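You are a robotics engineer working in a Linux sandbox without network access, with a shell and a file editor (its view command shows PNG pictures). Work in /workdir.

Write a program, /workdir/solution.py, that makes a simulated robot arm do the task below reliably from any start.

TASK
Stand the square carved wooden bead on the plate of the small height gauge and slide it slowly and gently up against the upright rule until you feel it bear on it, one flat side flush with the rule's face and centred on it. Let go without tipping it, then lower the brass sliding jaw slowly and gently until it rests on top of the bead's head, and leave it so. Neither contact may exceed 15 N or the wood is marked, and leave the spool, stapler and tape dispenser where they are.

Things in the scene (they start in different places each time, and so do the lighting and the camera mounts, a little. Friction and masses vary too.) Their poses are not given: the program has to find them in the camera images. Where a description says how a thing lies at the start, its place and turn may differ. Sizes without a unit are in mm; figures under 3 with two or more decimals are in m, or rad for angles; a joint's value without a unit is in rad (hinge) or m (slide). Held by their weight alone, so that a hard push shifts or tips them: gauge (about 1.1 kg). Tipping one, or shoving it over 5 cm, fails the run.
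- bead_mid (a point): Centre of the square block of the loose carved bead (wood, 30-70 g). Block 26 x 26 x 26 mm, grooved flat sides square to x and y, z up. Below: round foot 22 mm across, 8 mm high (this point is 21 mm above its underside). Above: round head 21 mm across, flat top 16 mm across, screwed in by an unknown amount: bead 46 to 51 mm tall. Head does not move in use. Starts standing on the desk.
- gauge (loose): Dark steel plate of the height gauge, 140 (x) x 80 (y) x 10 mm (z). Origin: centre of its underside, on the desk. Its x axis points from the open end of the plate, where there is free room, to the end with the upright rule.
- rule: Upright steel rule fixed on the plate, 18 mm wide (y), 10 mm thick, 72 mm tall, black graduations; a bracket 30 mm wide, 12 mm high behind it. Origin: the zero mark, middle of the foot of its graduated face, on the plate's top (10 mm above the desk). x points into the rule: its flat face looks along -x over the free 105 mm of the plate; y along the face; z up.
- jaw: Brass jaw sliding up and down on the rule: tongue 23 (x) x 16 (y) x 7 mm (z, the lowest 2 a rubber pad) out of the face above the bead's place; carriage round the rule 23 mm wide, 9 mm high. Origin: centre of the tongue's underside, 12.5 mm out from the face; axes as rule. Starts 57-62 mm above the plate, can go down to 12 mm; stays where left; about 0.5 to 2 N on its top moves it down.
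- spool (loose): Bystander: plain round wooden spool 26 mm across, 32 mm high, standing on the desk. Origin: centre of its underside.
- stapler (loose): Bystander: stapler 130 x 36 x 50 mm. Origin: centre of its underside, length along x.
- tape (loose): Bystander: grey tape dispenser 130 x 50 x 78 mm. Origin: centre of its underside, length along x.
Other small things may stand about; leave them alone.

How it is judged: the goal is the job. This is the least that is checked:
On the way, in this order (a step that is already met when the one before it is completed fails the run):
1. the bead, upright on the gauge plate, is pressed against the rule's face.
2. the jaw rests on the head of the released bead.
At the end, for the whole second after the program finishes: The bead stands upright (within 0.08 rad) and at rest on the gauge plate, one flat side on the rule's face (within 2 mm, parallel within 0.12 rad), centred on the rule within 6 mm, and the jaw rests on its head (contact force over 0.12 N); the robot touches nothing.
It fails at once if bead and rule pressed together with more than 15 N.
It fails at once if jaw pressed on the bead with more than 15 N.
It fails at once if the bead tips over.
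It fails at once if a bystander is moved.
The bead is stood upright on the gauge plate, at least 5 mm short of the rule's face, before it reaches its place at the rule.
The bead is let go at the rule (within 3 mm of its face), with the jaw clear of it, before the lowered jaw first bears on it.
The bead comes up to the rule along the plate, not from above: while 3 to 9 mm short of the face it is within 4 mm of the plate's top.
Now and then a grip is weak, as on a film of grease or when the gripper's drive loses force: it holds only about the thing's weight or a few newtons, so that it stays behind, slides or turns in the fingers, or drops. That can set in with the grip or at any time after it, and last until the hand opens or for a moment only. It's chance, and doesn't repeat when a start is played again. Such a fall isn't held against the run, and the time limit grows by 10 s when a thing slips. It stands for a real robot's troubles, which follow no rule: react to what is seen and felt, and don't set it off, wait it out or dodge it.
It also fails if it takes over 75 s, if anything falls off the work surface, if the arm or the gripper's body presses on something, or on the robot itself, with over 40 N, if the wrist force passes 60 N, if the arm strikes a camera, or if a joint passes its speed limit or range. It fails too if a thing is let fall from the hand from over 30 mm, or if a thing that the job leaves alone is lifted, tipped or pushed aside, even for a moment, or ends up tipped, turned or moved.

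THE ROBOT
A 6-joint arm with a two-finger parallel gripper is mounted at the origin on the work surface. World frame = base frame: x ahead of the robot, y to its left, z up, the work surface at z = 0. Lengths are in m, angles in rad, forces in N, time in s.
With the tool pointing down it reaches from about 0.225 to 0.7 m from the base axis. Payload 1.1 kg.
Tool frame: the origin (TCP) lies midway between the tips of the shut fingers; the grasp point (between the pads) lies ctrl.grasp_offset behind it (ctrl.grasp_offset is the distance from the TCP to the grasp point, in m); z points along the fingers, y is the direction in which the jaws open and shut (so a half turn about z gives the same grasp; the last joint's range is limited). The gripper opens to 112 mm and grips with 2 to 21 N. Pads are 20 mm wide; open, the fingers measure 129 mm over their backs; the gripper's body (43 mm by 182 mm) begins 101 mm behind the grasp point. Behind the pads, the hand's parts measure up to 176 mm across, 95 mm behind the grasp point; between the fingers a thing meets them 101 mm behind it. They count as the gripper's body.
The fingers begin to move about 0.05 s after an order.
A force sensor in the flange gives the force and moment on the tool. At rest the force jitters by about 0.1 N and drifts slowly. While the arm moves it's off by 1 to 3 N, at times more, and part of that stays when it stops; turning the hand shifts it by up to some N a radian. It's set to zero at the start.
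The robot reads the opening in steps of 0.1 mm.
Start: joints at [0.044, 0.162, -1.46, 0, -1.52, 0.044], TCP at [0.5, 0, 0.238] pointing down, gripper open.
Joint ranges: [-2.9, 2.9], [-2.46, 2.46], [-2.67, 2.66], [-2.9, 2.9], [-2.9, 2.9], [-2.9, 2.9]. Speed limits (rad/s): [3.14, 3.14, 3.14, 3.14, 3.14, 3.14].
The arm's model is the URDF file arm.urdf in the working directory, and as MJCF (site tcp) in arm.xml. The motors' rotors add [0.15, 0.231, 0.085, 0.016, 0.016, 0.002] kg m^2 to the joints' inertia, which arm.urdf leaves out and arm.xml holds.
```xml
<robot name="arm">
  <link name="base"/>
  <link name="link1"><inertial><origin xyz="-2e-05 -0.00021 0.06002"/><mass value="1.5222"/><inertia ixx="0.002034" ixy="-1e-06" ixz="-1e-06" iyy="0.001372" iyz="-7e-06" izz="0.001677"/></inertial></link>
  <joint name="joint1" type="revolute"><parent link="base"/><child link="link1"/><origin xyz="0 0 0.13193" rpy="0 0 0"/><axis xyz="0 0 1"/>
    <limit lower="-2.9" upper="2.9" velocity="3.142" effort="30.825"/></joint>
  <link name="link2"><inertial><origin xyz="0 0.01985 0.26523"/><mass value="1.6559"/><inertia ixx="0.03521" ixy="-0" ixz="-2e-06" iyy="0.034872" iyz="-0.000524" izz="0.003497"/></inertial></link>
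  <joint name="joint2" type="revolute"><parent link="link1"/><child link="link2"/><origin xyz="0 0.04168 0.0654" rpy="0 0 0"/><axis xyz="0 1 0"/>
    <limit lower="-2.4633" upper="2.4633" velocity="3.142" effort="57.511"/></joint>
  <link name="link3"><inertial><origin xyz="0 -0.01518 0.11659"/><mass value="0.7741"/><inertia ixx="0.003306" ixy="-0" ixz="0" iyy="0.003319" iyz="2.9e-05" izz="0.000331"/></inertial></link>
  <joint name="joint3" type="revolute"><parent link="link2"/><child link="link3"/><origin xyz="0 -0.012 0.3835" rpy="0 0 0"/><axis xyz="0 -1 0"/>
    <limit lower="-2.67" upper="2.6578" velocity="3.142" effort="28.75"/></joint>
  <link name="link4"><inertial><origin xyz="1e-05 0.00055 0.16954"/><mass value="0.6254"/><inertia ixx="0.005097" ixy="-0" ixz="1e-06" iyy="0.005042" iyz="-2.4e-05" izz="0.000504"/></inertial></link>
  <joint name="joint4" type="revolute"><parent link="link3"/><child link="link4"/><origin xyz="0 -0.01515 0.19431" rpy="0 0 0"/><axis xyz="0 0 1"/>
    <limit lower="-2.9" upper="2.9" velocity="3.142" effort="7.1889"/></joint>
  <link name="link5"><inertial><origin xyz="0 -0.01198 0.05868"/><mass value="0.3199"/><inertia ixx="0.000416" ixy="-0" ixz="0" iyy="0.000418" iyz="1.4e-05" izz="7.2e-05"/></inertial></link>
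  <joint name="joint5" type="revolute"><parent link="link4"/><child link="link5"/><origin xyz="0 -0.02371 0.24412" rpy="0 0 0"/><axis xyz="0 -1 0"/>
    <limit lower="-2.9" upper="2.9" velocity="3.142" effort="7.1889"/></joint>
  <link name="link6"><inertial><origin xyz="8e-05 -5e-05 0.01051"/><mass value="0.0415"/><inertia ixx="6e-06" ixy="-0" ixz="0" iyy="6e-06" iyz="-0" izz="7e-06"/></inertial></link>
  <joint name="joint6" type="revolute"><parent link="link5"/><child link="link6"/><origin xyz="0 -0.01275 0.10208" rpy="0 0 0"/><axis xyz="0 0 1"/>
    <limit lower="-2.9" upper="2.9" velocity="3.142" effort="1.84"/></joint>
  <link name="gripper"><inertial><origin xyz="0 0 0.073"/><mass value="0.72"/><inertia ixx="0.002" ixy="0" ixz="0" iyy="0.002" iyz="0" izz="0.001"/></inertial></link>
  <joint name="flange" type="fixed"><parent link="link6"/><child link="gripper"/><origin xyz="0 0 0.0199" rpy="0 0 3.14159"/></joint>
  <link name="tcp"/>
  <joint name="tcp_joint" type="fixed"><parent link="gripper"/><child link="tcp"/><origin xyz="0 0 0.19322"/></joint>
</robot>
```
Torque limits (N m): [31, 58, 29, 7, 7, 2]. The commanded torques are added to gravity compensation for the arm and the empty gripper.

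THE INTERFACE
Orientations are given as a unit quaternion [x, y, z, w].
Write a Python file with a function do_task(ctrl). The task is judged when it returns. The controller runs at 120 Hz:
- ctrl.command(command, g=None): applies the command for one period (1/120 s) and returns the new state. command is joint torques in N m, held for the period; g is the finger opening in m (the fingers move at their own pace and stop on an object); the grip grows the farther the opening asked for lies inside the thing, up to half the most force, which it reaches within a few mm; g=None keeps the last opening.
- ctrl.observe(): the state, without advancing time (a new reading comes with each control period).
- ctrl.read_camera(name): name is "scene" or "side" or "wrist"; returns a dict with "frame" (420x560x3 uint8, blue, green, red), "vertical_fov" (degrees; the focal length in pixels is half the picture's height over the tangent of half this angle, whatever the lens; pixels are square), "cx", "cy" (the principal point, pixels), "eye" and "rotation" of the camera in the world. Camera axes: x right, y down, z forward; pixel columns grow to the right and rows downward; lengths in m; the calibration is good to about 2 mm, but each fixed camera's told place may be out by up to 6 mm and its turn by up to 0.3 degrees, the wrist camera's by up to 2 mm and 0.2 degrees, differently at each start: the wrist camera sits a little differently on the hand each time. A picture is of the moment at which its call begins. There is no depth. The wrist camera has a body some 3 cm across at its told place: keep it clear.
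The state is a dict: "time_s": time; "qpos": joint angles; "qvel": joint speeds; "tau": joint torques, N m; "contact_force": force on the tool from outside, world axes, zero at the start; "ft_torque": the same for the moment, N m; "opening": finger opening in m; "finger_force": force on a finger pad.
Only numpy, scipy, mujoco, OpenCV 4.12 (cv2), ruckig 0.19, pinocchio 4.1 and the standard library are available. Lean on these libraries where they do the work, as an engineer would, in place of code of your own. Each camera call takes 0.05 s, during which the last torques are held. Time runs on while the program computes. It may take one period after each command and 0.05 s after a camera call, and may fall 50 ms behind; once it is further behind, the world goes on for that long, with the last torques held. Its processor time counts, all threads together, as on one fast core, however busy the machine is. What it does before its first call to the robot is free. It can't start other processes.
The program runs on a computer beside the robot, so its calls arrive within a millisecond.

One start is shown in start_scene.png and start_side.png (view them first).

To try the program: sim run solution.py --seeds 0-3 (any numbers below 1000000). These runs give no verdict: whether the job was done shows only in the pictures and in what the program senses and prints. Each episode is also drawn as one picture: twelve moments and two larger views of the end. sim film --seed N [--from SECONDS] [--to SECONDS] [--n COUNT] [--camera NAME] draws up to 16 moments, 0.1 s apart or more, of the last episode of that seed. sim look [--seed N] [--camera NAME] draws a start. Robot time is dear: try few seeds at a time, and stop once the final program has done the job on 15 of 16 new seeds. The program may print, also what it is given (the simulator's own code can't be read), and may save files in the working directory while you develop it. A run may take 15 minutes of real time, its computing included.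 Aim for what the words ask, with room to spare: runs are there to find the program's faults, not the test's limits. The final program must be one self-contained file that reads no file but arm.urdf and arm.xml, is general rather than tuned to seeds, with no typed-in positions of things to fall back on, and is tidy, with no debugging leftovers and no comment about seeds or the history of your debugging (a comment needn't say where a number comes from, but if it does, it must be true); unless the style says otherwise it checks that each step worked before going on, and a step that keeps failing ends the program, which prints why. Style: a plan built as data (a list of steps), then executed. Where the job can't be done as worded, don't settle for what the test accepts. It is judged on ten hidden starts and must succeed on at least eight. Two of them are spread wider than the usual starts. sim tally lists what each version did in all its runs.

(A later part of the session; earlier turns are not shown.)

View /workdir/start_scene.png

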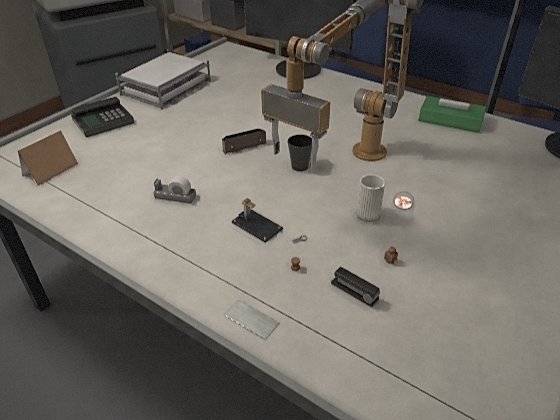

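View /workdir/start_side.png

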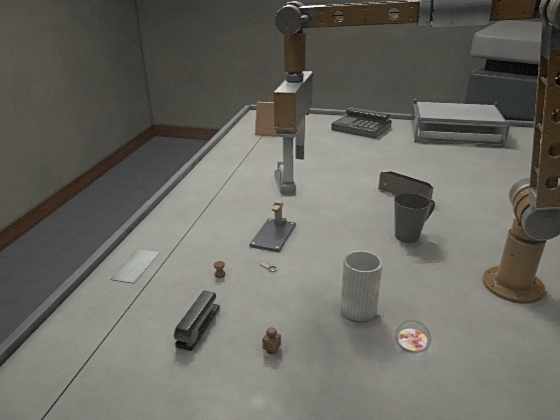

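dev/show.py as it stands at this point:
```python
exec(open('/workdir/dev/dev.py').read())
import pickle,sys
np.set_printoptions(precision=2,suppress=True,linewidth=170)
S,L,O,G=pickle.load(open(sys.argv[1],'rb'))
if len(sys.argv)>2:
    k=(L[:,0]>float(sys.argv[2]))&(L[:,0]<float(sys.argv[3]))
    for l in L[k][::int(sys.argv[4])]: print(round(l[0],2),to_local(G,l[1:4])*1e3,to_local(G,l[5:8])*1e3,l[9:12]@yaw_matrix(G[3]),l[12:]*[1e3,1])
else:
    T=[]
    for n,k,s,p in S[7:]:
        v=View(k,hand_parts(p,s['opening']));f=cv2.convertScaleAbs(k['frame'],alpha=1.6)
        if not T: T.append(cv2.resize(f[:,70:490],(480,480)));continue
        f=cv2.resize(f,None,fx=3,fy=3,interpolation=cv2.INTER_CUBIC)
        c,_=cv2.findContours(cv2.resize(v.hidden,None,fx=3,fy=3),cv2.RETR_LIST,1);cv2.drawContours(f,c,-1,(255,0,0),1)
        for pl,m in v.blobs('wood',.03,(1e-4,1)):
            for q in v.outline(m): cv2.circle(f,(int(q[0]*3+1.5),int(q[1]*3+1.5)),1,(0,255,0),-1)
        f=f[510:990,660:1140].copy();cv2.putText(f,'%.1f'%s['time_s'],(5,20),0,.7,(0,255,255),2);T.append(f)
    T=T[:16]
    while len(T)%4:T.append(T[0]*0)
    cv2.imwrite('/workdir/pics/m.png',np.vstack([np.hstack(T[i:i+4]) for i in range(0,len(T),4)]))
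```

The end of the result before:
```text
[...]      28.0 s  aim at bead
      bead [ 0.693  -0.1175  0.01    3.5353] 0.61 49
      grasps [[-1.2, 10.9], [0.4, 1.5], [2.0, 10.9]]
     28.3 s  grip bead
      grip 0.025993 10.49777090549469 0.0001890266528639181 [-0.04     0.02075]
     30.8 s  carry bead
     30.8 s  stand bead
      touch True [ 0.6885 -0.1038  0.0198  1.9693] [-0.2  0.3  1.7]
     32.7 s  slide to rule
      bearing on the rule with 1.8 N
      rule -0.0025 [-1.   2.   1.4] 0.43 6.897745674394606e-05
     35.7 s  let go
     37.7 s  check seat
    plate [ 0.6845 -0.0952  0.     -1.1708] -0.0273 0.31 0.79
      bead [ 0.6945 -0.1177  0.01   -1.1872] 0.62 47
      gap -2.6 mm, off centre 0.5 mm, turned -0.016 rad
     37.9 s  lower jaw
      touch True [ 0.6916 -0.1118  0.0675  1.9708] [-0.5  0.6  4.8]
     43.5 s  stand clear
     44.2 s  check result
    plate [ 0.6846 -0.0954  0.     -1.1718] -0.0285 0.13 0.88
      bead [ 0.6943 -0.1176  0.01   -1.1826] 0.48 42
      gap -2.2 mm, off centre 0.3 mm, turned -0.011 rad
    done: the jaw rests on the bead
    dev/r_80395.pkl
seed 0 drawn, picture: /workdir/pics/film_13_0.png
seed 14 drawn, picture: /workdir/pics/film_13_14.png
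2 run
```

```bash
cd /workdir; python dev/show.py dev/r_80395.pkl;python dev/show.py dev/r_80395.pkl 23.6 26.2 10;echo; python dev/show.py dev/r_80395.pkl 33.5 36.2 10; echo; python dev/show.py dev/r_21321.pkl 26.5 28.2 8;python dev/show.py dev/r_21321.pkl 31.5 35.2 15
```

View /workdir/pics/m.png

View /workdir/pics/film_13_14.png

```text
23.61 [16.71 -1.07 19.76] [16.7  -0.93 19.89] [-0.72  1.06 -0.36] [26.13 10.41]
23.69 [16.9  -0.97 19.74] [17.03 -0.93 19.87] [-0.93  1.13 -0.51] [26.13 10.41]
23.78 [17.36 -0.89 19.73] [17.37 -0.93 19.83] [-0.48  0.87 -0.54] [26.13 10.41]
23.86 [17.81 -0.91 19.68] [17.7  -0.93 19.79] [-0.63  0.7  -0.24] [26.13 10.41]
23.94 [18.   -0.96 19.74] [18.03 -0.93 19.78] [-0.4   0.56 -0.54] [26.13 10.41]
24.02 [18.31 -0.95 19.71] [18.37 -0.93 19.74] [-0.65  0.5  -0.36] [26.13 10.41]
24.11 [18.69 -0.92 19.73] [18.7  -0.93 19.7 ] [-1.06  1.14 -0.59] [26.13 10.41]
24.19 [19.11 -0.89 19.76] [19.03 -0.93 19.65] [-1.36  0.89 -0.42] [26.13 10.41]
24.28 [19.48 -0.93 19.72] [19.37 -0.94 19.6 ] [-1.03  0.95 -0.69] [26.13 10.41]
24.36 [19.74 -0.9  19.73] [19.7  -0.94 19.56] [-1.06  0.49 -0.19] [26.13 10.41]
24.44 [20.01 -0.9  19.74] [20.03 -0.94 19.55] [-0.89  0.73 -0.3 ] [26.13 10.41]
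24.52 [20.37 -0.9  19.74] [20.37 -0.94 19.54] [-0.86  0.81  0.08] [26.13 10.41]
24.61 [20.71 -0.95 19.7 ] [20.7  -0.94 19.55] [-0.55  0.91  0.02] [26.13 10.41]
24.69 [21.05 -0.91 19.73] [21.03 -0.94 19.55] [-0.88  0.7  -0.14] [26.13 10.41]
24.78 [21.38 -0.88 19.74] [21.37 -0.94 19.56] [-0.96  0.82  0.03] [26.13 10.41]
24.86 [21.65 -0.86 19.73] [21.7  -0.94 19.58] [-0.69  1.03  0.29] [26.13 10.41]
24.94 [22.05 -0.94 19.76] [22.03 -0.94 19.63] [-1.09  1.31  0.29] [26.13 10.41]
25.02 [22.4  -0.95 19.74] [22.37 -0.94 19.67] [-1.3   1.44  0.06] [26.13 10.41]
25.11 [22.73 -1.   19.72] [22.7  -0.94 19.7 ] [-1.17  1.29  0.13] [26.13 10.41]
25.19 [23.02 -0.96 19.72] [23.03 -0.94 19.73] [-1.43  0.95 -0.09] [26.13 10.41]
25.28 [23.41 -0.97 19.74] [23.37 -0.94 19.75] [-1.22  1.13  0.02] [26.13 10.41]
25.36 [23.75 -0.98 19.71] [23.63 -0.94 19.76] [-0.83  0.85 -0.54] [26.13 10.41]
25.44 [23.71 -0.98 19.72] [23.63 -0.94 19.76] [-0.85  0.78 -0.37] [26.13 10.41]
25.52 [23.75 -0.96 19.74] [23.63 -0.94 19.76] [-0.93  0.62 -0.32] [26.13 10.41]
25.61 [23.75 -1.   19.71] [23.7  -0.97 19.69] [-1.05  0.79 -0.47] [26.13 10.41]
25.69 [23.73 -0.97 19.74] [23.7  -0.97 19.69] [-0.98  0.58 -0.41] [26.13 10.41]
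25.78 [23.74 -1.   19.68] [23.7  -0.97 19.69] [-1.12  0.67 -0.22] [26.13 10.41]
25.86 [23.74 -0.97 19.74] [23.7  -0.97 19.64] [-1.25  0.57 -0.2 ] [26.13 10.41]
25.94 [23.73 -0.98 19.7 ] [23.7  -0.97 19.5 ] [-1.03  0.53 -0.18] [26.13 10.41]
26.02 [23.73 -0.93 19.78] [23.77 -0.97 19.73] [-1.08  0.52 -0.17] [26.13 10.41]
26.11 [23.7  -1.02 19.56] [23.77 -0.97 19.73] [-0.78  0.56 -0.68] [26.97  0.  ]
26.19 [23.75 -0.93 19.7 ] [23.77 -0.97 19.73] [-0.91  0.69 -0.19] [28.08  0.  ]

33.51 [15.73  1.49 19.79] [17.51  0.35 19.46] [-1.4   0.59 -0.44] [25.99 10.5 ]
33.59 [17.62  1.18 19.78] [18.35  0.35 19.49] [-0.89  0.   -0.26] [25.99 10.5 ]
33.67 [19.05  0.54 19.77] [18.85  0.35 19.54] [-0.83  0.85  0.21] [25.99 10.5 ]
33.76 [19.58  0.23 19.76] [19.18  0.35 19.63] [-1.01  1.28  0.08] [25.99 10.5 ]
33.84 [19.64  0.2  19.74] [19.52  0.35 19.7 ] [-0.93  0.75 -0.18] [25.99 10.5 ]
33.92 [19.64  0.25 19.78] [19.85  0.34 19.76] [-0.81  0.51  0.03] [25.99 10.5 ]
34.01 [19.69  0.3  19.74] [20.18  0.34 19.83] [-0.94  0.5   0.28] [25.99 10.5 ]
34.09 [19.96  0.48 19.78] [20.52  0.34 19.92] [-1.14  0.5   0.38] [25.99 10.5 ]
34.17 [20.61  0.45 19.8 ] [20.85  0.34 20.  ] [-0.88  0.84 -0.47] [25.99 10.5 ]
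34.26 [21.1   0.44 19.82] [21.18  0.34 20.03] [-1.14  0.76 -0.43] [25.99 10.5 ]
34.34 [21.39  0.32 19.77] [21.52  0.34 20.04] [-0.89  0.87 -0.38] [25.99 10.5 ]
34.42 [21.66  0.3  19.8 ] [21.85  0.34 20.05] [-0.34  1.47 -0.67] [25.99 10.5 ]
34.51 [22.12  0.22 19.8 ] [22.18  0.34 20.07] [-0.55  1.34 -0.18] [25.99 10.5 ]
34.59 [22.55  0.17 19.78] [22.52  0.34 20.07] [-0.39  1.36 -0.69] [25.99 10.5 ]
34.67 [22.84  0.25 19.84] [22.85  0.34 20.04] [-0.58  1.34 -1.07] [25.99 10.5 ]
34.76 [23.14  0.28 19.76] [23.18  0.34 19.99] [ 0.07  1.63 -0.91] [25.99 10.5 ]
34.84 [23.59  0.23 19.82] [23.52  0.34 19.95] [-0.35  1.57 -1.23] [25.99 10.5 ]
34.92 [23.91  0.28 19.82] [23.85  0.34 19.91] [-0.32  1.7  -0.73] [25.99 10.5 ]
35.01 [24.17  0.27 19.82] [24.18  0.34 19.88] [-0.53  1.18 -1.07] [25.99 10.5 ]
35.09 [24.15  0.25 19.8 ] [24.52  0.34 19.84] [-0.8   0.92 -0.88] [25.99 10.5 ]
35.17 [24.14  0.23 19.78] [24.85  0.34 19.82] [-1.15  0.94 -0.83] [25.99 10.5 ]
35.26 [24.15  0.25 19.79] [25.18  0.33 19.82] [-1.5   1.03 -0.64] [25.99 10.5 ]
35.34 [24.13  0.24 19.78] [25.52  0.33 19.82] [-2.07  0.85 -0.42] [25.99 10.5 ]
35.42 [24.14  0.22 19.81] [25.85  0.33 19.85] [-2.51  0.86 -0.16] [25.99 10.5 ]
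35.51 [24.52  0.33 19.78] [26.08  0.33 19.89] [-2.51  1.35 -0.88] [25.99 10.5 ]
35.59 [24.82  0.25 19.83] [26.08  0.33 19.89] [-2.1   1.22 -0.97] [25.99 10.5 ]
35.67 [24.79  0.25 19.8 ] [26.08  0.33 19.89] [-2.32  1.31 -0.83] [25.99 10.5 ]
35.76 [24.75  0.19 19.75] [24.79  0.27 19.84] [-0.92  0.85  0.74] [25.99 10.5 ]
35.84 [25.17  0.39 19.49] [24.79  0.27 19.84] [-0.76  0.21 -0.47] [26.83  0.  ]
35.92 [25.42  0.52 19.59] [24.79  0.27 19.84] [-0.93  0.04 -0.26] [28.08  0.  ]
36.01 [25.5   0.51 19.72] [24.79  0.27 19.84] [-0.76  0.5  -0.23] [28.77  0.  ]
36.09 [25.45  0.39 19.53] [24.79  0.27 19.84] [-0.74  0.44 -0.41] [28.91  0.  ]
36.17 [25.35  0.41 19.54] [24.79  0.27 19.84] [-0.97  0.91 -0.41] [30.02  0.  ]

26.51 [19.63 -0.44 19.62] [19.55 -0.23 19.67] [ 4.89 -4.54 -0.52] [25.99 10.5 ]
26.58 [19.92 -0.44 19.61] [19.82 -0.23 19.64] [ 4.96 -4.51 -0.35] [25.99 10.5 ]
26.64 [20.2  -0.49 19.62] [20.09 -0.23 19.62] [ 4.92 -4.67 -0.59] [25.99 10.5 ]
26.71 [20.44 -0.47 19.6 ] [20.35 -0.23 19.6 ] [ 4.89 -4.56 -0.75] [25.99 10.5 ]
26.78 [20.72 -0.5  19.63] [20.62 -0.23 19.57] [ 5.01 -4.57 -0.51] [25.99 10.5 ]
26.84 [20.95 -0.43 19.61] [20.89 -0.23 19.55] [ 5.2  -4.71 -0.24] [25.99 10.5 ]
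26.91 [21.18 -0.38 19.62] [21.15 -0.23 19.54] [ 4.77 -4.71 -0.5 ] [25.99 10.5 ]
26.98 [21.46 -0.29 19.62] [21.42 -0.23 19.53] [ 4.9  -4.77 -0.25] [25.99 10.5 ]
27.04 [21.68 -0.28 19.63] [21.69 -0.23 19.53] [ 4.81 -4.49  0.01] [25.99 10.5 ]
27.11 [21.82 -0.3  19.59] [21.95 -0.23 19.53] [ 4.09 -4.49 -0.03] [25.99 10.5 ]
27.18 [21.8  -0.31 19.6 ] [22.22 -0.23 19.52] [ 3.66 -4.55 -0.17] [25.99 10.5 ]
27.24 [21.8  -0.29 19.59] [22.49 -0.23 19.51] [ 3.05 -4.75 -0.21] [25.99 10.5 ]
27.31 [21.8  -0.3  19.59] [22.75 -0.23 19.5 ] [ 2.76 -4.51 -0.51] [25.99 10.5 ]
27.38 [21.78 -0.29 19.62] [23.02 -0.23 19.49] [ 2.17 -4.65 -0.29] [25.99 10.5 ]
27.44 [21.9  -0.28 19.6 ] [23.05 -0.23 19.49] [ 2.14 -4.79 -0.09] [25.99 10.5 ]
27.51 [22.07 -0.22 19.63] [23.05 -0.23 19.49] [ 1.72 -4.6   0.32] [25.99 10.5 ]
27.58 [22.19 -0.2  19.61] [23.05 -0.23 19.49] [ 2.08 -4.91  0.17] [25.99 10.5 ]
27.64 [22.19 -0.24 19.6 ] [22.19 -0.24 19.6 ] [ 4.18 -4.67 -0.34] [25.99 10.5 ]
27.71 [22.33 -0.38 19.49] [22.19 -0.24 19.6 ] [ 4.79 -4.85 -0.47] [26.41  0.  ]
27.78 [22.68 -0.56 19.6 ] [22.19 -0.24 19.6 ] [ 4.9  -4.72 -0.57] [27.24  0.  ]
27.84 [22.86 -0.66 19.58] [22.19 -0.24 19.6 ] [ 4.95 -4.89 -0.54] [28.22  0.  ]
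27.91 [22.87 -0.65 19.53] [22.19 -0.24 19.6 ] [ 4.93 -4.59 -0.71] [28.77  0.  ]
27.98 [22.81 -0.64 19.54] [22.19 -0.24 19.6 ] [ 5.06 -5.18 -0.8 ] [28.91  0.  ]
28.04 [22.68 -0.72 19.54] [22.19 -0.24 19.6 ] [ 4.95 -4.78 -0.27] [29.05  0.  ]
28.11 [22.55 -0.65 19.61] [22.19 -0.24 19.6 ] [ 4.94 -4.84 -0.65] [32.66  0.  ]
28.18 [22.48 -0.67 19.59] [22.19 -0.24 19.6 ] [ 4.93 -4.84 -0.52] [40.31  0.  ]
31.51 [18.15 -0.23 80.92] [17.87  0.04 81.37] [ 5.11 -4.8   0.04] [0.42 0.  ]
31.63 [18.    0.12 80.68] [17.87  0.04 80.62] [ 5.06 -4.67  0.33] [0.42 0.  ]
31.76 [17.95  0.22 79.69] [17.87  0.04 79.87] [ 4.92 -4.9   0.07] [0.42 0.  ]
31.88 [17.94  0.3  79.14] [17.87  0.04 79.12] [ 4.91 -4.43 -0.17] [0.42 0.  ]
32.01 [17.97  0.19 78.72] [17.87  0.04 78.37] [ 4.89 -4.57  0.74] [0.42 0.26]
32.13 [17.97  0.22 77.68] [17.87  0.04 77.62] [ 5.02 -4.43  0.58] [0.42 0.26]
32.26 [17.96  0.22 76.96] [17.87  0.04 76.87] [ 4.93 -4.47  0.41] [0.42 0.26]
32.38 [17.96  0.19 76.14] [17.87  0.04 76.12] [ 4.87 -4.59  0.53] [0.42 0.26]
32.51 [17.93  0.2  75.39] [17.87  0.04 75.37] [ 4.78 -4.71  0.2 ] [0.42 0.26]
32.63 [17.96  0.22 74.66] [17.87  0.04 74.62] [ 5.6  -4.03  0.51] [0.42 0.26]
32.76 [17.96  0.2  73.88] [17.87  0.04 73.87] [ 5.34 -4.56  1.31] [0.42 0.26]
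32.88 [17.94  0.22 73.14] [17.87  0.04 73.12] [ 5.54 -4.65  0.9 ] [0.42 0.26]
33.01 [17.98  0.24 72.4 ] [17.87  0.04 72.37] [ 5.62 -5.09  0.97] [0.42 0.26]
33.13 [17.95  0.2  71.62] [17.87  0.04 71.62] [ 4.88 -4.64  0.64] [0.42 0.26]
33.26 [17.93  0.21 70.91] [17.87  0.04 70.87] [ 5.1  -4.24  0.76] [0.42 0.27]
33.38 [17.95  0.23 70.12] [17.87  0.04 70.12] [ 4.94 -4.55  0.71] [0.42 0.26]
33.51 [17.95  0.2  69.36] [17.87  0.04 69.37] [ 5.   -4.94  0.77] [0.42 0.26]
33.63 [17.93  0.17 68.59] [17.87  0.04 68.62] [ 5.04 -4.43  0.22] [0.42 0.26]
33.76 [17.92  0.18 67.86] [17.87  0.04 67.87] [ 5.12 -4.54  0.22] [0.42 0.26]
33.88 [17.94  0.22 67.11] [17.87  0.04 67.12] [ 5.67 -4.28  0.82] [0.42 0.26]
34.01 [17.95  0.16 66.33] [17.87  0.04 66.37] [ 5.7 -4.2  0.8] [0.42 0.27]
34.13 [17.94  0.2  65.62] [17.87  0.04 65.62] [ 5.74 -4.49  0.6 ] [0.42 0.26]
34.26 [17.94  0.24 64.88] [17.87  0.04 64.87] [ 5.82 -4.37  0.77] [0.42 0.26]
34.38 [17.93  0.22 64.12] [17.87  0.04 64.12] [ 5.78 -4.05  0.73] [0.42 0.26]
34.51 [17.88  0.19 63.67] [17.87  0.04 63.37] [ 5.73 -4.12  1.33] [0.42 0.48]
34.63 [17.9   0.17 63.64] [17.87  0.04 62.62] [ 5.49 -4.56  3.46] [0.42 1.58]
34.76 [17.89  0.2  63.62] [17.87  0.04 62.29] [ 5.29 -4.61  4.7 ] [0.42 2.15]
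34.88 [17.88  0.23 63.66] [17.87  0.04 63.22] [ 5.33 -4.84  4.5 ] [0.42 2.05]
35.01 [17.88  0.21 63.68] [17.87  0.04 64.47] [ 5.43 -4.1   1.88] [0.42 0.88]
35.13 [17.57 -0.04 63.87] [17.87  0.04 65.72] [ 5.06 -3.79 -0.29] [0.42 0.  ]
```

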